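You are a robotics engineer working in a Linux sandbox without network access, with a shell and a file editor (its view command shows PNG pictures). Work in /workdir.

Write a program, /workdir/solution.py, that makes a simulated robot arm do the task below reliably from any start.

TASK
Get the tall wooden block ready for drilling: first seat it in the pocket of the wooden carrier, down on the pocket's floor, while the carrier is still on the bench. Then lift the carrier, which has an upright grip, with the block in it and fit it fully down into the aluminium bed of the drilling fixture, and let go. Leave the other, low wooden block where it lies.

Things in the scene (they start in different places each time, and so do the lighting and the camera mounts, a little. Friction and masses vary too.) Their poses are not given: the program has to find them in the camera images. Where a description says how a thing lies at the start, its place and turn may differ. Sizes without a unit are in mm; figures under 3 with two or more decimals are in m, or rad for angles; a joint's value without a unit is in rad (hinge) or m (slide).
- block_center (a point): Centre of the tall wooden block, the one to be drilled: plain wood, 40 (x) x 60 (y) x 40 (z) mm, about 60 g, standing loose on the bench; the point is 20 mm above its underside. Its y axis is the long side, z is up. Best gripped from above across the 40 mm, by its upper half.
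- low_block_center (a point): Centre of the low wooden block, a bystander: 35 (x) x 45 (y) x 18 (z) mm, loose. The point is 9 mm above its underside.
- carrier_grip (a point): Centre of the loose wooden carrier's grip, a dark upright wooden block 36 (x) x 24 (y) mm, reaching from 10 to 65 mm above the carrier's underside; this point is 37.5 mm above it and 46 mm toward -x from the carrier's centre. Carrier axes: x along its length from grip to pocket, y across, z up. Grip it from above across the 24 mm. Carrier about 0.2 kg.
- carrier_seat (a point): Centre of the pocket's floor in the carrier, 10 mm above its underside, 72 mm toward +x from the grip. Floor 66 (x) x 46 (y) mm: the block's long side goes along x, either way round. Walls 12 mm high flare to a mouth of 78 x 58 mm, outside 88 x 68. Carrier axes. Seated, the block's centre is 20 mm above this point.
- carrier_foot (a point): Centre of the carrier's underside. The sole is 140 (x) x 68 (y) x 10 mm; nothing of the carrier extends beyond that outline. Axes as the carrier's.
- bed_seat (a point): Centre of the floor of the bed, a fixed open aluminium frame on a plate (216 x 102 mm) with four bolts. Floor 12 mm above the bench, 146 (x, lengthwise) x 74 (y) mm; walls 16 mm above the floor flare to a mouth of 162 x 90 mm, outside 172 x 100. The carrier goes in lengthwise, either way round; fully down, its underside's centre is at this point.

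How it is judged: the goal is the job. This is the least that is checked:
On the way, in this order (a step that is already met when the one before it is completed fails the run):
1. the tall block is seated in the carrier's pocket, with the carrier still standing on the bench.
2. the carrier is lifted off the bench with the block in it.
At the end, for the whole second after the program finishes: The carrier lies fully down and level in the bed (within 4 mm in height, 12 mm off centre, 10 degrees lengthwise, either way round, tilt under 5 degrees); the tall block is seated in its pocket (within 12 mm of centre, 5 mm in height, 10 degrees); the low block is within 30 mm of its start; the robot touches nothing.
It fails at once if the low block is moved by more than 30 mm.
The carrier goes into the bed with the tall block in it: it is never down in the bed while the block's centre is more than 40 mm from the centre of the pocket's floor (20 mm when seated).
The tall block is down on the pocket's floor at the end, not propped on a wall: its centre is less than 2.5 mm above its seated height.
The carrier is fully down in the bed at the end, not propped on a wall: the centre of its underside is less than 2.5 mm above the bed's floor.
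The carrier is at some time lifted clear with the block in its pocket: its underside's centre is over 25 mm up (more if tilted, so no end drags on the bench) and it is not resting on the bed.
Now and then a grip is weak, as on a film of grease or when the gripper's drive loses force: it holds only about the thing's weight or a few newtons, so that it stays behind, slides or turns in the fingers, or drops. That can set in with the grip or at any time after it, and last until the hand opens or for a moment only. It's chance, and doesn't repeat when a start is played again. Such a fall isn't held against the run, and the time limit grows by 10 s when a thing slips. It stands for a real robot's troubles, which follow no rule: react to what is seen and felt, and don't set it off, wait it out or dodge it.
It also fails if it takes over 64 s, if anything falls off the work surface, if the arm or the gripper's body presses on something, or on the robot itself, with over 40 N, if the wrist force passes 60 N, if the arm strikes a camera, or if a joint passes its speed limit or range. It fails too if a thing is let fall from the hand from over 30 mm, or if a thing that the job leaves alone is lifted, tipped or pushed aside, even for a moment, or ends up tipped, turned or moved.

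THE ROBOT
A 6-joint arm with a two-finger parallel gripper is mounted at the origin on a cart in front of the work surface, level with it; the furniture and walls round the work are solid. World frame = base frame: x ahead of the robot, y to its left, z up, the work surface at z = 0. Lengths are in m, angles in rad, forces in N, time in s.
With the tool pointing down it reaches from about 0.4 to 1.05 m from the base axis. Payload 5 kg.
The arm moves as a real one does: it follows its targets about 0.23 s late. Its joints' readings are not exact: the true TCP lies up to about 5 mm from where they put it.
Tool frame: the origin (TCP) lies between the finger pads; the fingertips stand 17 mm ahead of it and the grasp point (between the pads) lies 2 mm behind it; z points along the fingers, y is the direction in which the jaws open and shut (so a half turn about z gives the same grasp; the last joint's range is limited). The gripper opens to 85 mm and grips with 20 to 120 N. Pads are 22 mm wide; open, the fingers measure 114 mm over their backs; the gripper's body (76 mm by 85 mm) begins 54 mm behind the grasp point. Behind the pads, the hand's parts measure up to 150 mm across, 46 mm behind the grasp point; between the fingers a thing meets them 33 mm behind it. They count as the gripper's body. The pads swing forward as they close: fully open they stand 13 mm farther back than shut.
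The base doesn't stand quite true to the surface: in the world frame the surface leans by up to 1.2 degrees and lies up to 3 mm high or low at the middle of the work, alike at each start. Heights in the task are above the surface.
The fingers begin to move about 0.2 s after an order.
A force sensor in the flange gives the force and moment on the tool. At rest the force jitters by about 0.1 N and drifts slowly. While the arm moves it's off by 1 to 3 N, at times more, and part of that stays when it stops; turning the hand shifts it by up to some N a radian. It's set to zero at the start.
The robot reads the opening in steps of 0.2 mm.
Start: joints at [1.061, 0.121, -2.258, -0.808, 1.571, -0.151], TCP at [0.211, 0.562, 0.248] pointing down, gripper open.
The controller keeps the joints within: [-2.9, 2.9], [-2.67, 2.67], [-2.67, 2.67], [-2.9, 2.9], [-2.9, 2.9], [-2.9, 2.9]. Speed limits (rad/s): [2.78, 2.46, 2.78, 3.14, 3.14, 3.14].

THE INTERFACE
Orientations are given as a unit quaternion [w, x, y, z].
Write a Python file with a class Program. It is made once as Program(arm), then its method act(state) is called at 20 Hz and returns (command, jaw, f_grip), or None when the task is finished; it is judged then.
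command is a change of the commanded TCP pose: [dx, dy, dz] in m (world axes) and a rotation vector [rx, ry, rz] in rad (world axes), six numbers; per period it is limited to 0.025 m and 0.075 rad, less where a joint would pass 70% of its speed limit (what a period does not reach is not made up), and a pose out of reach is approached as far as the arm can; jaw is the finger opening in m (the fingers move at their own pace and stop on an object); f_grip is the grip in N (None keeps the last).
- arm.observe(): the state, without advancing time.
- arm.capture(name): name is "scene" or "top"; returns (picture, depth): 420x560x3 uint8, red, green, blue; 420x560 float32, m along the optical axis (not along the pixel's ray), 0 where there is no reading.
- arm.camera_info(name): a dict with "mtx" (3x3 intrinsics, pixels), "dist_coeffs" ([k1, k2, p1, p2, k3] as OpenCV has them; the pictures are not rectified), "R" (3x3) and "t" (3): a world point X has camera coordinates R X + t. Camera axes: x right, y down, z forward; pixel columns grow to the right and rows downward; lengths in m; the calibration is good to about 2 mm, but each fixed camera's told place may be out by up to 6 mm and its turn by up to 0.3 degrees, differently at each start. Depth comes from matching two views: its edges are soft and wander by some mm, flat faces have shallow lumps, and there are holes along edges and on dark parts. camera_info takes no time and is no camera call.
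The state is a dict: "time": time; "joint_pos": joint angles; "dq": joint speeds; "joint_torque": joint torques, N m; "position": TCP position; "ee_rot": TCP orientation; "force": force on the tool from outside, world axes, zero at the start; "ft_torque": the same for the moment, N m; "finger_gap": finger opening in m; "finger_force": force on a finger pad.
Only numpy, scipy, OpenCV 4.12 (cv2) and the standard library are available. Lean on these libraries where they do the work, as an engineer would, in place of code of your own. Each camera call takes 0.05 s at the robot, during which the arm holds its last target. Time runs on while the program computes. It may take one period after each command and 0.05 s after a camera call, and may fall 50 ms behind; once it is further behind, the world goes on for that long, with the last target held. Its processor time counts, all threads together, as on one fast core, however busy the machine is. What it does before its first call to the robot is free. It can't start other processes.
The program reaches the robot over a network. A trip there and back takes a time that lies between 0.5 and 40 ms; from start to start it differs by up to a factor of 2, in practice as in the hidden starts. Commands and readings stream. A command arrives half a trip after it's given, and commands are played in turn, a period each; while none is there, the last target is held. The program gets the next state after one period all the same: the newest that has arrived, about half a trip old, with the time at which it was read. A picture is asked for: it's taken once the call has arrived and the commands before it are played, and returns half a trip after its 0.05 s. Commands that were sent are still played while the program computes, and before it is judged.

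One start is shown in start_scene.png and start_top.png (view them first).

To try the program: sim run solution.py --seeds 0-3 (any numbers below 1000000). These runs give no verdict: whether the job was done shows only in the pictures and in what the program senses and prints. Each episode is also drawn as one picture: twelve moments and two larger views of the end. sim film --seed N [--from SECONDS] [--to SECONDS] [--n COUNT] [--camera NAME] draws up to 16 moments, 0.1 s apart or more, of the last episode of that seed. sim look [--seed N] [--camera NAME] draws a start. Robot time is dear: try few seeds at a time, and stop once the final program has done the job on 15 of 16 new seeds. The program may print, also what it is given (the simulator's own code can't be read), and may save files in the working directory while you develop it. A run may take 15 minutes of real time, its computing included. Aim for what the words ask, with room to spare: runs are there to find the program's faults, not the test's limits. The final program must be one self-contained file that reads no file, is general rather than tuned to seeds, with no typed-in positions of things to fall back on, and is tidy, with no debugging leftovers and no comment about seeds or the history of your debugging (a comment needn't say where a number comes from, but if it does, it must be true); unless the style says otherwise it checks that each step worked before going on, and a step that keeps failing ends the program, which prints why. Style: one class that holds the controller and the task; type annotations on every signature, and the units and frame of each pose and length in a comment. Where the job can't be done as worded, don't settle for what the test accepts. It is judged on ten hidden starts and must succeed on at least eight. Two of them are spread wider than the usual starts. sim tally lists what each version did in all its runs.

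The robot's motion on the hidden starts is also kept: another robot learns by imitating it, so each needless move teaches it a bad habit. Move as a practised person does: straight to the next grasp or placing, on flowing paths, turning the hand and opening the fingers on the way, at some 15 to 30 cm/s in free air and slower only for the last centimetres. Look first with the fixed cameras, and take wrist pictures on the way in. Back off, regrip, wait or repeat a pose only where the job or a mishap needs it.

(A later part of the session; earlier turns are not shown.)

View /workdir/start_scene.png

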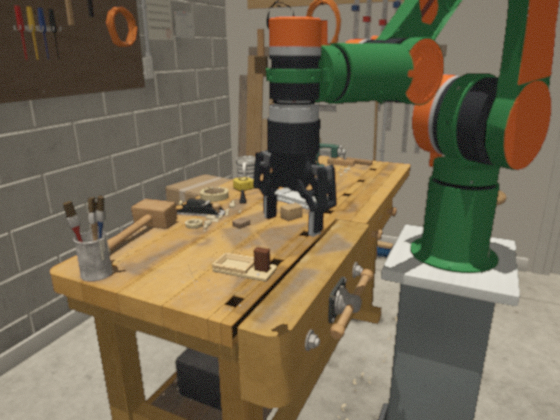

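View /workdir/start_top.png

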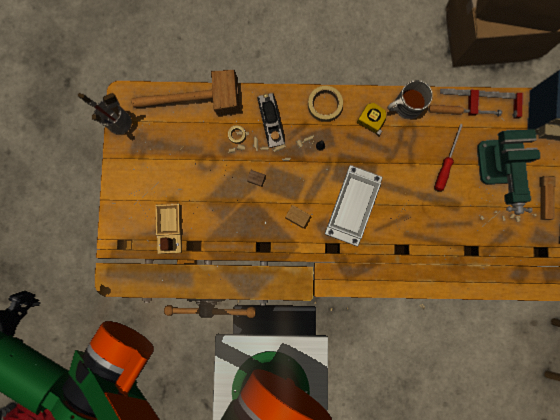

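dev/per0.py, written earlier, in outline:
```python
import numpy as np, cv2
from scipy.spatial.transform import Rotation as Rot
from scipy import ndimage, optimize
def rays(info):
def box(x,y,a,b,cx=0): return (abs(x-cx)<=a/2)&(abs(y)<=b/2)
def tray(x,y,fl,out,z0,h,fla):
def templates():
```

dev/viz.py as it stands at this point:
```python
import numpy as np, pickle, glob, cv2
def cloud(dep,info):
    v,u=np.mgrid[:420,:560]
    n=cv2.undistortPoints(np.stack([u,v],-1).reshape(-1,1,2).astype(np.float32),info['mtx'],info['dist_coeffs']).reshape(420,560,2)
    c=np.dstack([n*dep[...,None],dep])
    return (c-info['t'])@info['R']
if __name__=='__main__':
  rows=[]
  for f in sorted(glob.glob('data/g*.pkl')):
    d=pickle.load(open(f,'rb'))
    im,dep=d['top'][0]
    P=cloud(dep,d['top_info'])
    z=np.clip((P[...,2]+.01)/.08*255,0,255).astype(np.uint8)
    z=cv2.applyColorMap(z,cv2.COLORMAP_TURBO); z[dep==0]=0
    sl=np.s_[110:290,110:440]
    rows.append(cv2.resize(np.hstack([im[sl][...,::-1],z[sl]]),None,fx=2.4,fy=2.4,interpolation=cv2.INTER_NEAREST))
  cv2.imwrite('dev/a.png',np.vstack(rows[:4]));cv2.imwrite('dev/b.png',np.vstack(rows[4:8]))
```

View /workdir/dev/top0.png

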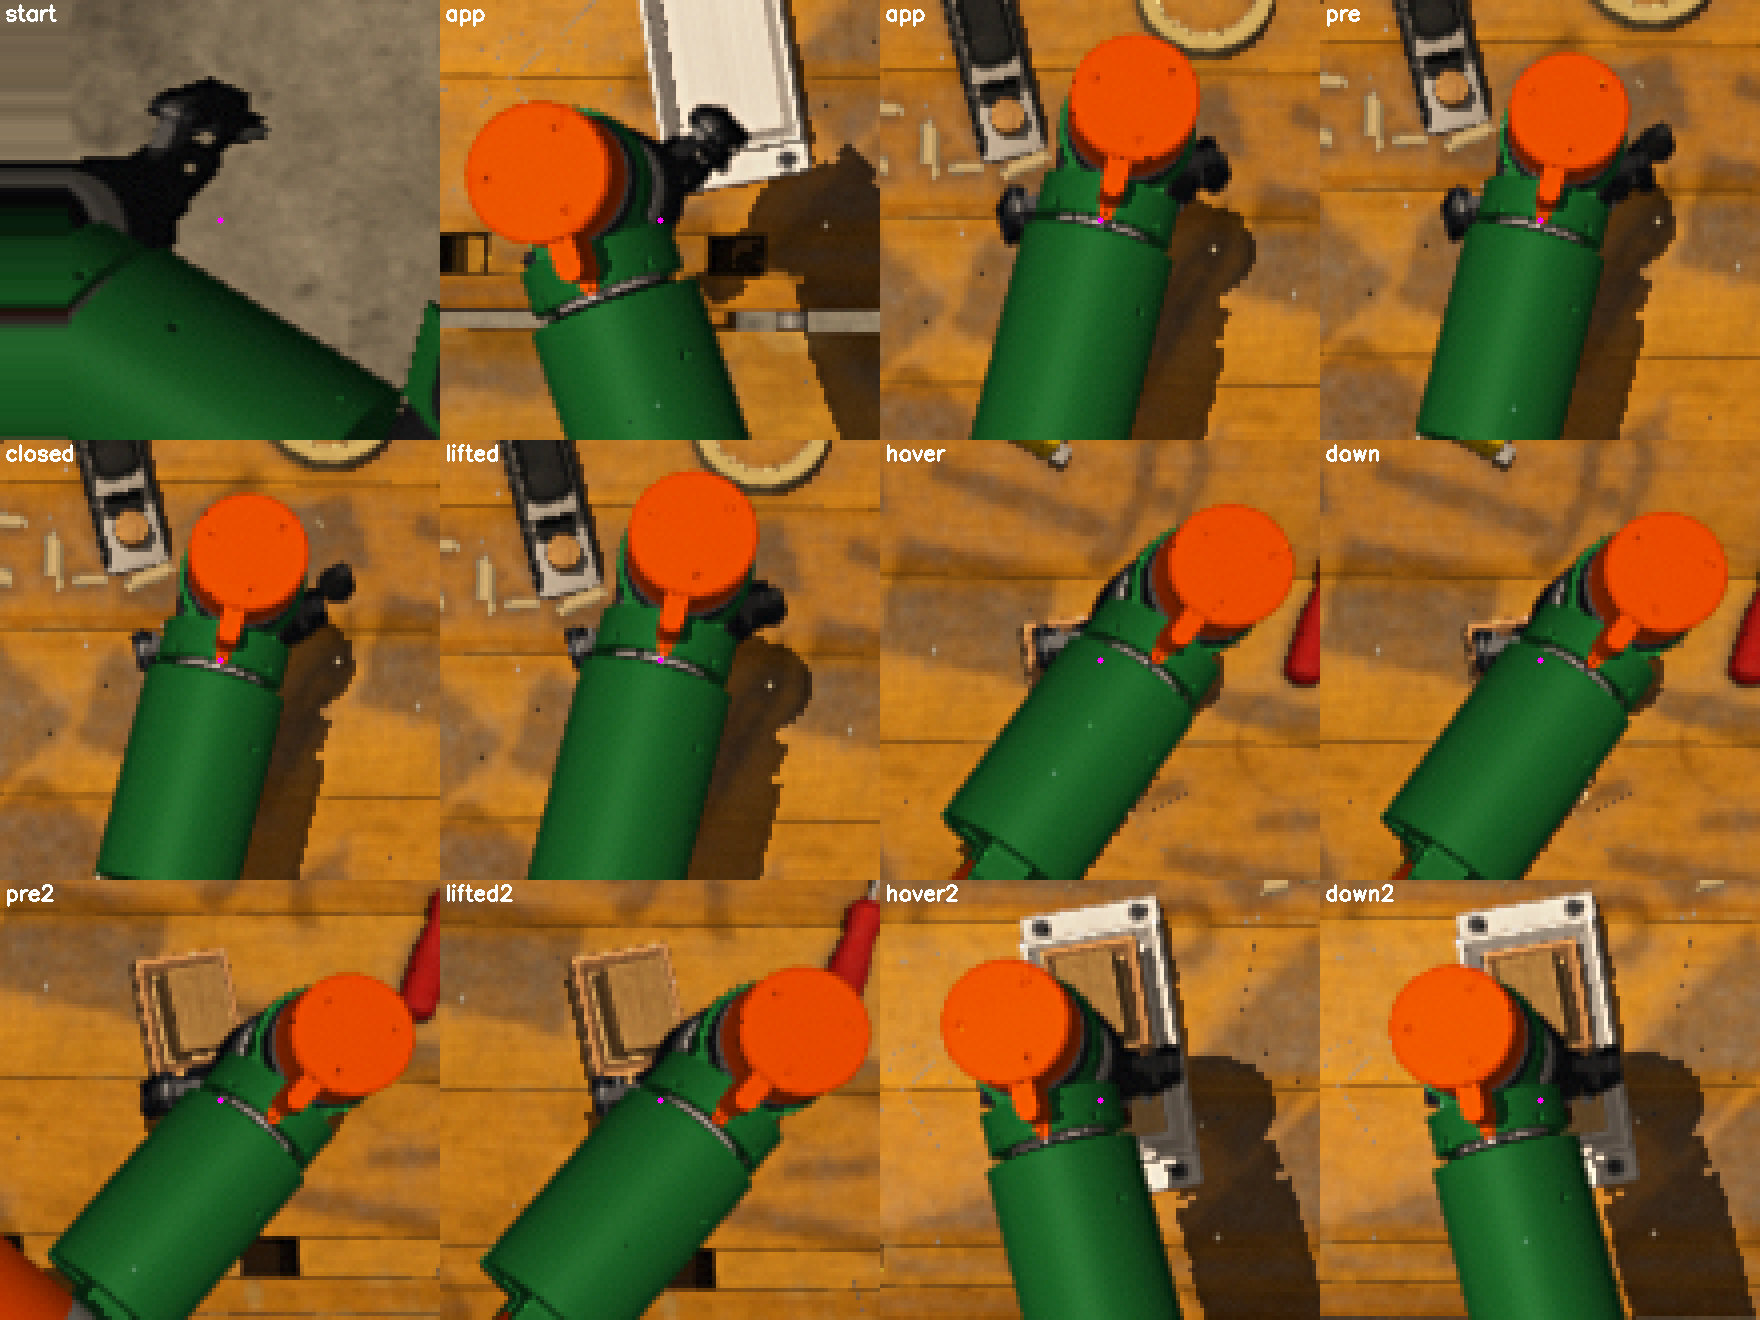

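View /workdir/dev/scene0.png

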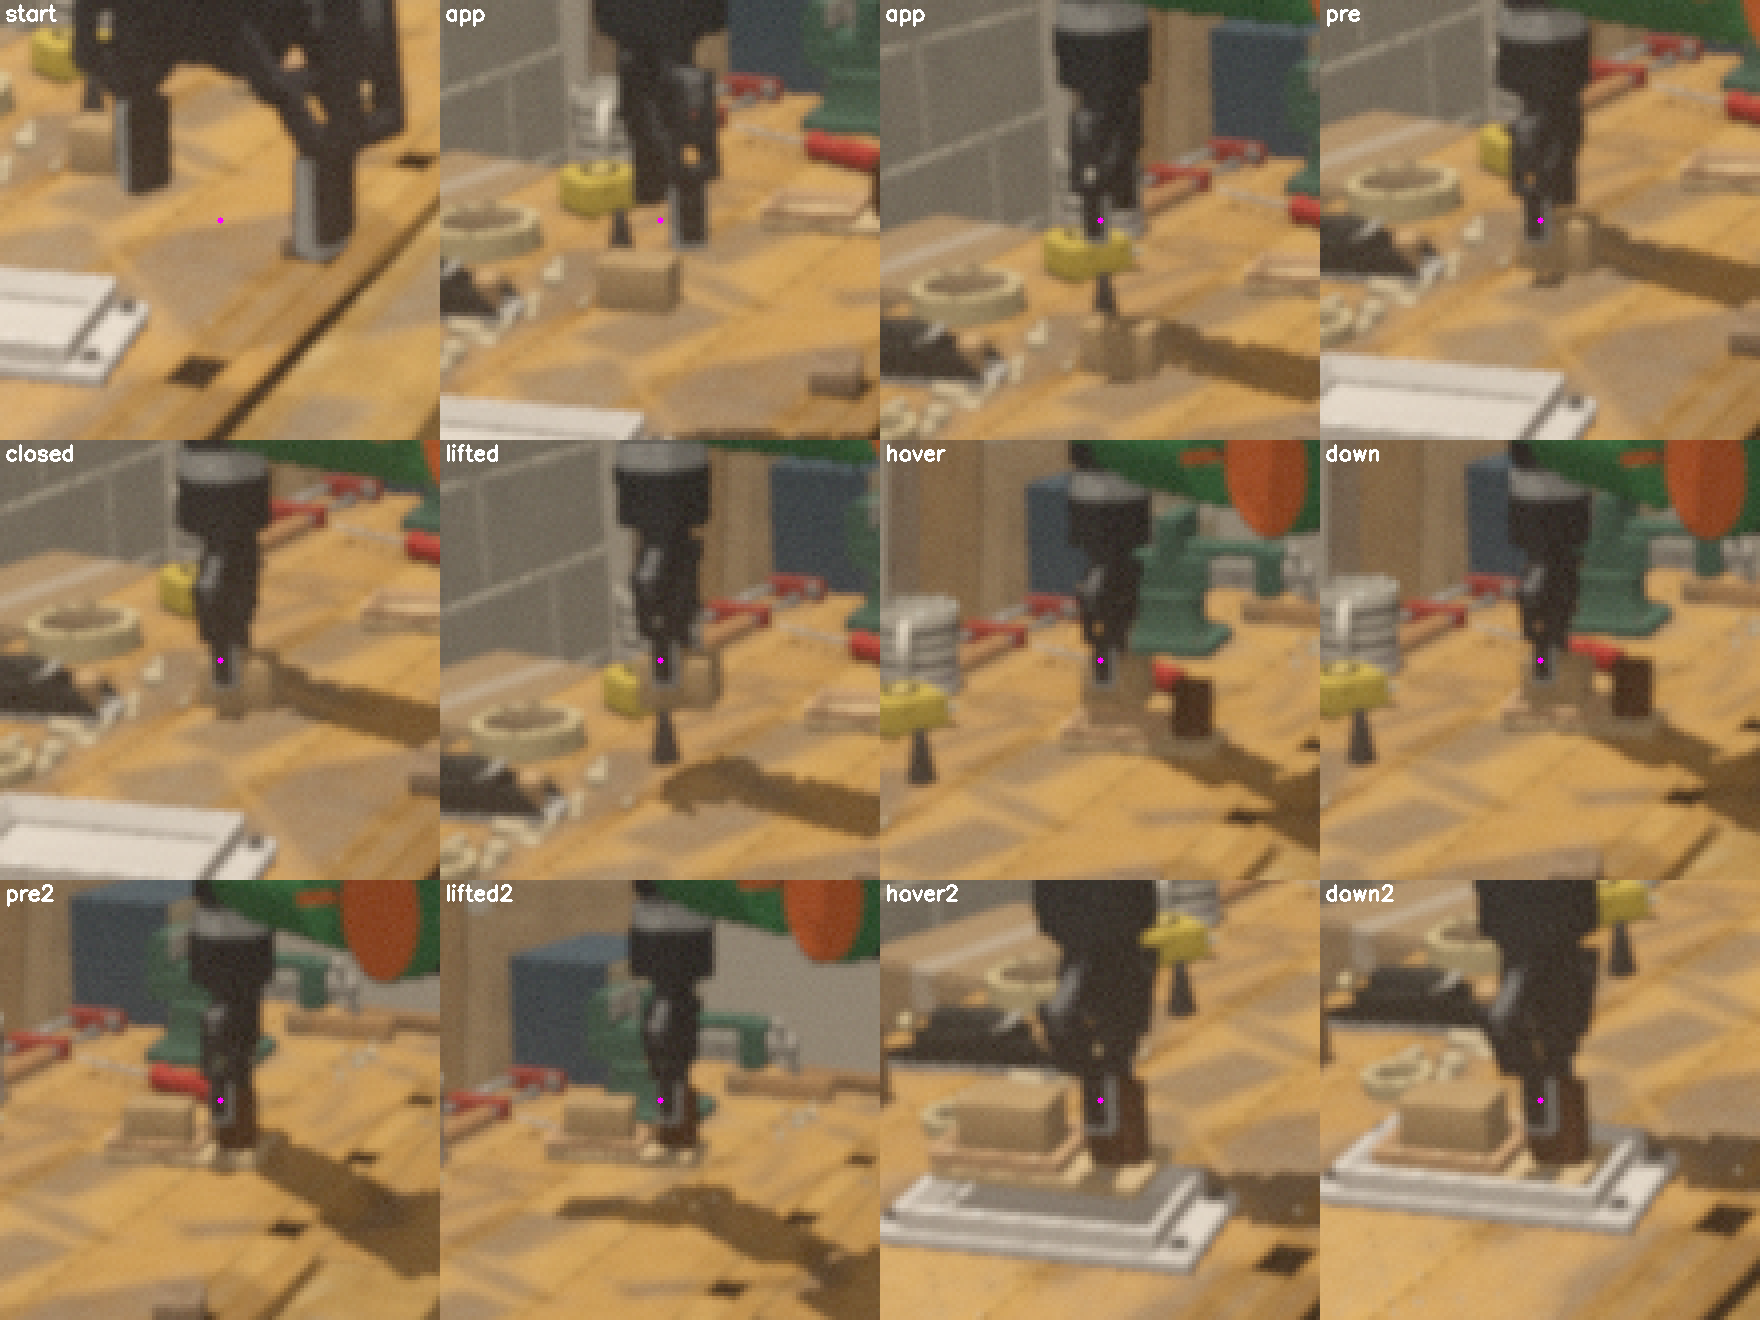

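```bash
cd /workdir; cat > dev/cap.py <<'E'
import sys; sys.path.insert(0,'dev')
from per0 import *
from viz import cloud
import pickle,glob
np.set_printoptions(precision=1,suppress=True,linewidth=200)
def proj(info,P):
    return cv2.projectPoints(np.array(P,float).reshape(-1,3),cv2.Rodrigues(info['R'])[0],info['t'],info['mtx'],info['dist_coeffs'])[0].reshape(-1,2)
for f in sorted(glob.glob('data/e*.pkl')):
    d=pickle.load(open(f,'rb')); info=d['info']['top']; C=-info['R'].T@info['t']; print('plane',d['c']*1e3, 'z at mid',d['c']@[.55,0,1]*1e3)
    for c in d['caps'][1:]:
        im,dep=c['top']; s=c['s2']; R=Rot.from_quat(s['ee_rot'],scalar_first=True); P=cloud(dep,info)
        L=R.inv().apply(P.reshape(-1,3)-s['position']).reshape(420,560,3)
        rr=np.hypot(L[...,0],L[...,1]); m=(rr<.025)&(dep>0)&(L[...,2]<-.25)
        z=np.median(L[...,2][m])
        # intersect rays with cap plane
        ry=rays(info)@info['R']; o=R.inv().apply(C-s['position']); dd=R.inv().apply(ry.reshape(-1,3)).reshape(420,560,3)
        Q=o+dd*((z-o[2])/dd[...,2])[...,None]
        col=np.median(im[m],0); mask=(np.linalg.norm(im-col,axis=2)<.2*np.linalg.norm(col))&(np.hypot(Q[...,0],Q[...,1])<.06)
        mask=ndimage.binary_fill_holes(mask)
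        mask=cv2.morphologyEx(mask.astype(np.uint8),cv2.MORPH_OPEN,cv2.getStructuringElement(cv2.MORPH_ELLIPSE,(19,19)))>0
        q=Q[mask].mean(0); area=mask.sum()*np.linalg.norm(np.cross(np.diff(Q,axis=0)[mask[:-1]].mean(0),np.diff(Q,axis=1)[mask[:,:-1]].mean(0)))
        print('%8s'%c['tag'],s['position']*1e3,'z %.1f'%(z*1e3),'off',R.apply([q[0],q[1],0])[:2]*1e3,'r %.1f'%(np.sqrt(area/np.pi)*1e3),col, s['joint_pos'])
    L=d['log']; t=np.array([l['time'] for l in L]); cp=np.array([l['cp'] for l in L]); p=np.array([l['position'] for l in L])
    idx=[i for i in range(14,len(L)) if L[i]['tag'] in('carry','carry2','app') and abs(t[i]-t[i-14]-.7)<.02]
    A=np.concatenate([np.stack([cp[i-k]-cp[i-13] for k in range(1,13)],1) for i in idx]); b=np.concatenate([p[i]-cp[i-13] for i in idx])
    w=optimize.nnls(A,b)[0]; print(w*100,(A@w-b).std())
for l in L:
    if l['tag']=='carry2': print('%.2f'%l['time'],l['position']*1e3,l['force'],Rot.from_quat(l['ee_rot'],scalar_first=True).inv().apply(l['ft_torque'])*100,Rot.from_quat(l['ee_rot'],scalar_first=True).inv().apply(l['force']),'%.1f'%l['finger_force'])
E
python3 dev/cap.py
```

```text
plane [  5.5 -11.3  -1.9] z at mid 1.1167166355382474
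     app [417.8 250.6 185.6] z -287.1 off [4.6 0.1] r 33.7 [237.  84.   0.] [ 0.4  0.1 -2.6 -1.1  1.6 -0.4]
     app [625.9 -61.2 123.1] z -287.1 off [ 2.8 -2. ] r 33.4 [236.  77.   0.] [-0.2  0.5 -2.2 -1.2  1.6 -0.5]
     pre [626.4 -62.1  37.3] z -288.1 off [ 3.4 -2.7] r 33.4 [235.  78.   0.] [-0.2  0.7 -2.2 -1.4  1.6 -0.5]
  closed [626.4 -62.1  36.8] z -287.0 off [ 3.3 -2.7] r 33.2 [235.  77.   0.] [-0.2  0.7 -2.2 -1.4  1.6 -0.5]
  lifted [625.8 -61.9 121.5] z -285.7 off [ 3.1 -1.8] r 33.6 [235.  77.   0.] [-0.2  0.5 -2.2 -1.2  1.6 -0.5]
   hover [ 580.  -314.7   75.8] z -289.2 off [ 1.  -1.6] r 33.8 [233.  74.   0.] [-0.6  0.7 -2.1 -1.2  1.6 -0.8]
    down [ 580.7 -315.3   60.1] z -287.2 off [ 1.1 -2.1] r 34.1 [233.  74.   0.] [-0.6  0.7 -2.1 -1.3  1.6 -0.8]
    pre2 [ 508.9 -323.9   56.7] z -286.2 off [ 1.7 -1.5] r 33.7 [231.  73.   0.] [-0.7  0.7 -2.3 -1.4  1.6 -0.8]
 lifted2 [ 508.2 -323.9  114. ] z -285.4 off [ 1.2 -1.3] r 33.8 [232.  72.   0.] [-0.7  0.5 -2.3 -1.2  1.6 -0.8]
  hover2 [512.7 240.1  89.2] z -286.9 off [ 5.3 -1. ] r 33.7 [240.  86.   0.] [ 0.3  0.5 -2.4 -1.4  1.6  0.2]
   down2 [513.8 240.5  62.2] z -287.8 off [ 5.  -1.1] r 33.7 [241.  88.   0.] [ 0.3  0.6 -2.4 -1.4  1.6  0.2]
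     end [513.9 240.5 147.1] z -280.1 off [ 5.5 -0.8] r 33.7 [239.  85.   0.] [ 0.3  0.3 -2.4 -1.2  1.6  0.2]
[ 0.   0.   0.  11.  79.5  0.   0.   0.   0.   0.   0.   0. ] 0.0007979972643792578
plane [  8.3 -10.4   0.9] z at mid 5.461478935944236
     app [378.  298.6 187.1] z -289.7 off [4.4 0.6] r 33.4 [215.  94.   0.] [ 0.5  0.  -2.6 -1.1  1.6 -0.6]
     app [545.8  34.7 125.6] z -291.3 off [3.1 0.1] r 33.6 [221.  80.   0.] [-0.1  0.4 -2.5 -1.3  1.6 -1.1]
     pre [546.7  33.9  40.7] z -291.0 off [ 4.1 -0.6] r 33.5 [225.  83.   0.] [-0.1  0.7 -2.4 -1.6  1.6 -1.1]
  closed [546.4  34.   39.7] z -290.2 off [ 4.2 -0.6] r 33.5 [225.  83.   0.] [-0.1  0.7 -2.4 -1.6  1.6 -1.1]
  lifted [545.5  34.1 123.9] z -289.2 off [ 3.7 -0.5] r 33.6 [221.  80.   0.] [-0.1  0.4 -2.5 -1.3  1.6 -1.1]
   hover [ 505.  -161.2   78. ] z -290.1 off [2.8 0.4] r 33.6 [222.  78.   0.] [-0.5  0.6 -2.5 -1.5  1.6 -1. ]
    down [ 505.6 -161.5   51.7] z -288.9 off [3.3 0.3] r 33.2 [222.  78.   0.] [-0.5  0.7 -2.5 -1.6  1.6 -1. ]
    pre2 [ 442.7 -196.7   58.7] z -288.5 off [3.7 0.5] r 33.7 [220.  77.   0.] [-0.6  0.6 -2.6 -1.7  1.6 -1.1]
 lifted2 [ 441.9 -196.8  115.9] z -288.3 off [2.6 0.4] r 33.6 [216.  75.   0.] [-0.6  0.4 -2.6 -1.4  1.6 -1.1]
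  hover2 [491.1 309.9  92.6] z -289.9 off [ 5.3 -0.1] r 33.5 [224.  96.   0.] [ 0.4  0.5 -2.4 -1.3  1.6  0.7]
   down2 [491.  309.5  72. ] z -290.6 off [ 5.3 -0. ] r 33.3 [226.  97.   0.] [ 0.4  0.6 -2.3 -1.4  1.6  0.7]
     end [492.1 310.3 149.9] z -284.1 off [ 5.  -0.1] r 33.5 [222.  95.   0.] [ 0.4  0.4 -2.4 -1.2  1.6  0.7]
[ 0.   0.   0.  20.6 70.5  0.   0.   0.   0.   0.   0.   0. ] 0.0008743922139103381
21.89 [ 441.6 -196.6  115.1] [-0.3 -1.7 -2.7] [ 3.  -8.2  1.5] [-1.1  1.3  2.7] 78.4
22.07 [ 442.  -196.9  116.2] [-0.2 -2.4 -3.1] [ 3.4 -8.1  2.4] [-1.4  2.   3.1] 78.4
22.12 [ 442.1 -196.9  116.5] [-0.3 -1.8 -3.1] [ 2.7 -8.7  1.9] [-1.2  1.4  3.1] 78.4
22.17 [ 442.1 -197.   116.7] [-0.8 -2.  -3.1] [ 1.  -8.7  2. ] [-1.7  1.3  3.1] 78.4
22.22 [ 442.1 -196.6  116.7] [ 0.  -1.6 -2.9] [ -0.4 -10.7   1.9] [-0.8  1.4  2.9] 78.4
22.27 [ 442.1 -195.6  116.5] [-0.6 -2.  -2.8] [ -1.5 -12.1   2.2] [-1.6  1.4  2.8] 78.4
22.32 [ 442.2 -193.7  116.4] [-1.1 -2.2 -3.5] [ -1.3 -11.    2.9] [-2.1  1.4  3.5] 78.4
22.37 [ 442.5 -190.9  116.4] [-0.4 -2.6 -2.9] [ -2.5 -11.6   1.8] [-1.7  2.   3. ] 78.4
22.42 [ 443.  -187.1  116.4] [-1.2 -3.  -3.1] [ -1.6 -10.9   3.9] [-2.5  2.   3.2] 78.4
22.47 [ 443.5 -182.4  116.4] [-1.4 -2.9 -3.7] [-0.8 -9.5  3.5] [-2.6  1.8  3.8] 78.4
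22.52 [ 444.  -176.7  116.3] [-1.  -1.9 -4.1] [ 0.6 -9.9  3.1] [-1.7  1.2  4.1] 78.4
22.57 [ 444.7 -170.3  116.3] [-1.  -2.9 -3.7] [ 0.7 -9.8  3.5] [-2.3  2.1  3.7] 78.4
22.62 [ 445.4 -163.1  116.2] [-1.1 -2.3 -2.5] [ -1.9 -10.8   2.6] [-2.   1.5  2.6] 78.4
22.67 [ 446.2 -155.1  116.2] [-1.2 -2.3 -3.6] [ -0.8 -10.1   3.3] [-2.1  1.5  3.6] 78.4
22.72 [ 447.1 -146.3  116.1] [-1.1 -1.8 -2.8] [ -1.1 -10.6   2.6] [-1.8  1.2  2.8] 78.4
22.77 [ 448.1 -136.7  116. ] [-2.6 -2.4 -3. ] [-1.5 -9.9  3.1] [-3.4  1.1  3. ] 78.4
22.82 [ 449.1 -126.4  115.9] [-0.8 -1.7 -2.4] [-1.9 -9.9  1.8] [-1.4  1.2  2.4] 78.4
22.87 [ 450.2 -115.5  115.7] [-0.9 -2.3 -2.8] [  0.3 -11.3   1.2] [-1.8  1.7  2.8] 78.4
22.92 [ 451.4 -104.   115.6] [-1.4 -2.2 -2.7] [ -1.  -10.3   2.9] [-2.1  1.5  2.7] 78.4
22.97 [452.7 -91.9 115.4] [-2.6 -2.  -4. ] [-0.3 -9.5  3.8] [-3.2  0.9  4. ] 78.4
23.02 [454.2 -79.4 115.2] [-1.5 -2.  -2.1] [-0.5 -9.3  2.4] [-2.1  1.4  2.1] 78.4
23.07 [455.7 -66.4 115.2] [-2.  -1.7 -3.6] [-0.1 -8.5  3.2] [-2.4  0.9  3.6] 78.4
23.12 [457.3 -53.  115.1] [-2.  -2.9 -2.7] [-0.4 -8.4  3. ] [-2.7  2.1  2.7] 78.4
23.17 [458.7 -39.2 115.1] [-1.4 -2.  -3.5] [ 0.4 -7.3  3.1] [-1.9  1.5  3.5] 78.4
23.22 [459.7 -25.  115.1] [-0.6 -1.6 -3. ] [ 0.4 -7.2  2.8] [-1.   1.3  3.1] 78.4
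23.27 [460.6 -10.5 114.9] [-0.8 -2.1 -3.1] [ 0.8 -9.4  2.3] [-1.3  1.9  3.2] 78.4
23.32 [461.7   4.2 114.7] [-1.7 -2.2 -3.3] [  3.8 -10.3   3. ] [-2.2  1.8  3.3] 78.4
23.37 [463.   18.9 114.5] [-1.6 -0.9 -1.7] [ 1.  -9.8  2.7] [-1.8  0.6  1.7] 78.4
23.42 [464.5  33.7 114.4] [-1.6 -1.6 -2.4] [ 0.8 -8.2  3.8] [-1.8  1.3  2.4] 78.4
23.47 [466.1  48.7 114.3] [-1.8 -2.4 -2.9] [ 3.1 -8.6  3.2] [-2.1  2.1  2.9] 78.4
23.52 [467.5  63.6 114.2] [-2.3 -0.9 -2.8] [ 1.8 -8.2  2.7] [-2.5  0.6  2.8] 78.4
23.57 [469.   78.6 114. ] [-1.1 -2.1 -2.7] [ 2.1 -7.8  3.2] [-1.3  1.9  2.7] 78.4
23.62 [470.3  93.5 113.9] [-0.7 -1.6 -2.2] [ 3.1 -8.9  2. ] [-0.8  1.5  2.2] 78.4
23.67 [471.7 108.2 113.7] [-1.6 -1.7 -2.7] [ 3.  -8.4  2.7] [-1.7  1.6  2.7] 78.4
23.72 [473.  122.8 113.6] [-2.2 -2.2 -2.2] [ 3.1 -8.8  3.5] [-2.3  2.2  2.2] 78.4
23.77 [474.3 137.2 113.4] [-1.8 -1.3 -1.8] [ 2.9 -7.9  3.3] [-1.9  1.3  1.8] 78.4
23.82 [475.6 151.4 113.3] [-1.5 -1.6 -2. ] [ 2.5 -8.5  2.3] [-1.5  1.6  2. ] 78.4
23.87 [476.9 165.2 113.2] [-0.9 -1.9 -3. ] [ 3.8 -9.1  1.5] [-0.8  1.9  3. ] 78.4
23.92 [478.1 178.7 113.1] [-2.9 -2.4 -3. ] [ 3.8 -8.8  3. ] [-2.8  2.5  3. ] 78.4
23.97 [479.3 191.8 112.9] [-3.1 -2.6 -4.5] [ 6.1 -8.3  3. ] [-2.9  2.8  4.5] 78.4
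24.02 [480.4 204.5 112.8] [-2.  -2.2 -2.8] [ 4.1 -8.5  2.5] [-1.8  2.4  2.8] 78.4
24.07 [481.4 216.6 112.7] [-1.8 -2.1 -3.8] [ 5.  -9.5  1.3] [-1.6  2.2  3.8] 78.4
24.12 [482.4 228.2 112.6] [-1.4 -1.  -3.6] [ 5.2 -8.6  2.3] [-1.3  1.2  3.6] 78.4
24.17 [483.4 239.2 112.5] [-1.9 -0.6 -3.2] [ 6.1 -8.9  2.5] [-1.8  0.8  3.2] 78.4
24.22 [484.3 249.6 112.3] [-1.7 -1.  -2. ] [ 5.5 -9.4  1.7] [-1.6  1.3  2. ] 78.4
24.27 [485.1 259.2 112.2] [-2.8 -1.5 -4.1] [ 7.4 -8.7  3.5] [-2.5  1.9  4.1] 78.4
24.32 [485.8 268.1 112.1] [-2.4 -2.  -3.7] [ 6.8 -9.6  2.6] [-2.   2.4  3.7] 78.4
24.37 [486.5 276.2 112. ] [-2.6 -1.6 -3.1] [ 6.7 -9.6  2.3] [-2.2  2.1  3.1] 78.4
24.42 [487.1 283.5 112. ] [-3.2 -1.7 -2.8] [ 6.4 -9.   3.6] [-2.8  2.3  2.8] 78.4
24.47 [487.6 289.8 111.9] [-2.1 -1.5 -2.6] [ 7.1 -9.7  2.7] [-1.7  1.9  2.6] 78.4
24.52 [488.  295.2 111.8] [-2.9 -1.3 -3. ] [ 7.8 -8.9  3. ] [-2.6  1.9  3. ] 78.4
24.57 [488.4 299.6 111.8] [-2.1 -1.7 -2.4] [  7.6 -11.1   1.9] [-1.7  2.1  2.4] 78.4
24.62 [488.8 302.9 111.7] [-2.1 -1.4 -3.1] [  6.7 -11.3   1.5] [-1.7  1.9  3.1] 78.4
24.67 [489.3 305.1 111.7] [-2.4 -2.6 -3. ] [  7.4 -10.4   1.8] [-1.7  3.1  3. ] 78.4
24.72 [489.7 306.6 111.6] [-2.6 -2.  -3.1] [ 6.9 -8.5  2.6] [-2.   2.5  3.1] 78.4
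24.77 [490.  307.4 111.1] [-3.1 -1.3 -3.1] [ 3.7 -8.7  3.8] [-2.7  2.1  3.1] 78.4
24.82 [490.3 307.9 110.2] [-3.2 -1.7 -3. ] [ 3.  -8.9  3.1] [-2.7  2.4  2.9] 78.4
24.87 [490.6 308.3 108.9] [-2.3 -2.3 -2.2] [ 1.6 -9.1  2.1] [-1.7  2.8  2.2] 78.4
24.92 [490.8 308.5 107.2] [-2.1 -1.8 -3. ] [ 2.  -8.6  2.3] [-1.6  2.2  3. ] 78.4
24.97 [490.8 308.7 105. ] [-2.3 -1.1 -2.8] [ 2.2 -8.9  2.8] [-1.9  1.7  2.8] 78.4
25.02 [490.7 308.8 102.4] [-2.5 -1.  -3.2] [ 2.5 -9.1  2.6] [-2.2  1.5  3.2] 78.4
25.07 [490.5 308.9  99.7] [-3.2 -1.2 -3.7] [ 3.2 -8.3  3.4] [-2.8  2.   3.7] 78.4
25.12 [490.3 309.   97.1] [-2.1 -1.1 -2.9] [ 1.3 -8.7  1.9] [-1.8  1.6  2.9] 78.4
25.17 [490.2 309.   94.9] [-1.7 -1.3 -3.9] [ 2.7 -9.4  1.9] [-1.3  1.7  3.9] 78.4
25.22 [490.  309.1  93.2] [-2.2 -1.1 -4. ] [ 2.9 -9.8  2.5] [-1.8  1.6  4. ] 78.4
25.27 [490.  309.1  92.1] [-2.2 -1.1 -4. ] [ 3.  -9.1  3.1] [-1.9  1.6  4. ] 78.4
25.32 [490.1 309.2  91.6] [-2.9 -1.4 -4.5] [ 3.6 -9.1  3.5] [-2.5  2.   4.5] 78.4
25.37 [490.3 309.4  91.7] [-2.7 -1.3 -3.8] [ 3.7 -8.9  2.6] [-2.3  1.9  3.8] 78.4
25.42 [490.6 309.6  92. ] [-2.8 -1.3 -3.6] [ 2.3 -7.5  3.7] [-2.4  2.   3.6] 78.4
25.47 [490.8 309.7  92.2] [-3.6 -1.  -3.3] [ 3.  -8.2  3.6] [-3.2  1.9  3.2] 78.4
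25.52 [490.9 309.8  92.4] [-3.1 -1.5 -3.3] [ 2.3 -7.9  3.8] [-2.6  2.2  3.3] 78.4
25.57 [491.  309.8  92.5] [-3.1 -1.1 -2.6] [ 2.5 -8.9  3.1] [-2.7  1.9  2.6] 78.4
```

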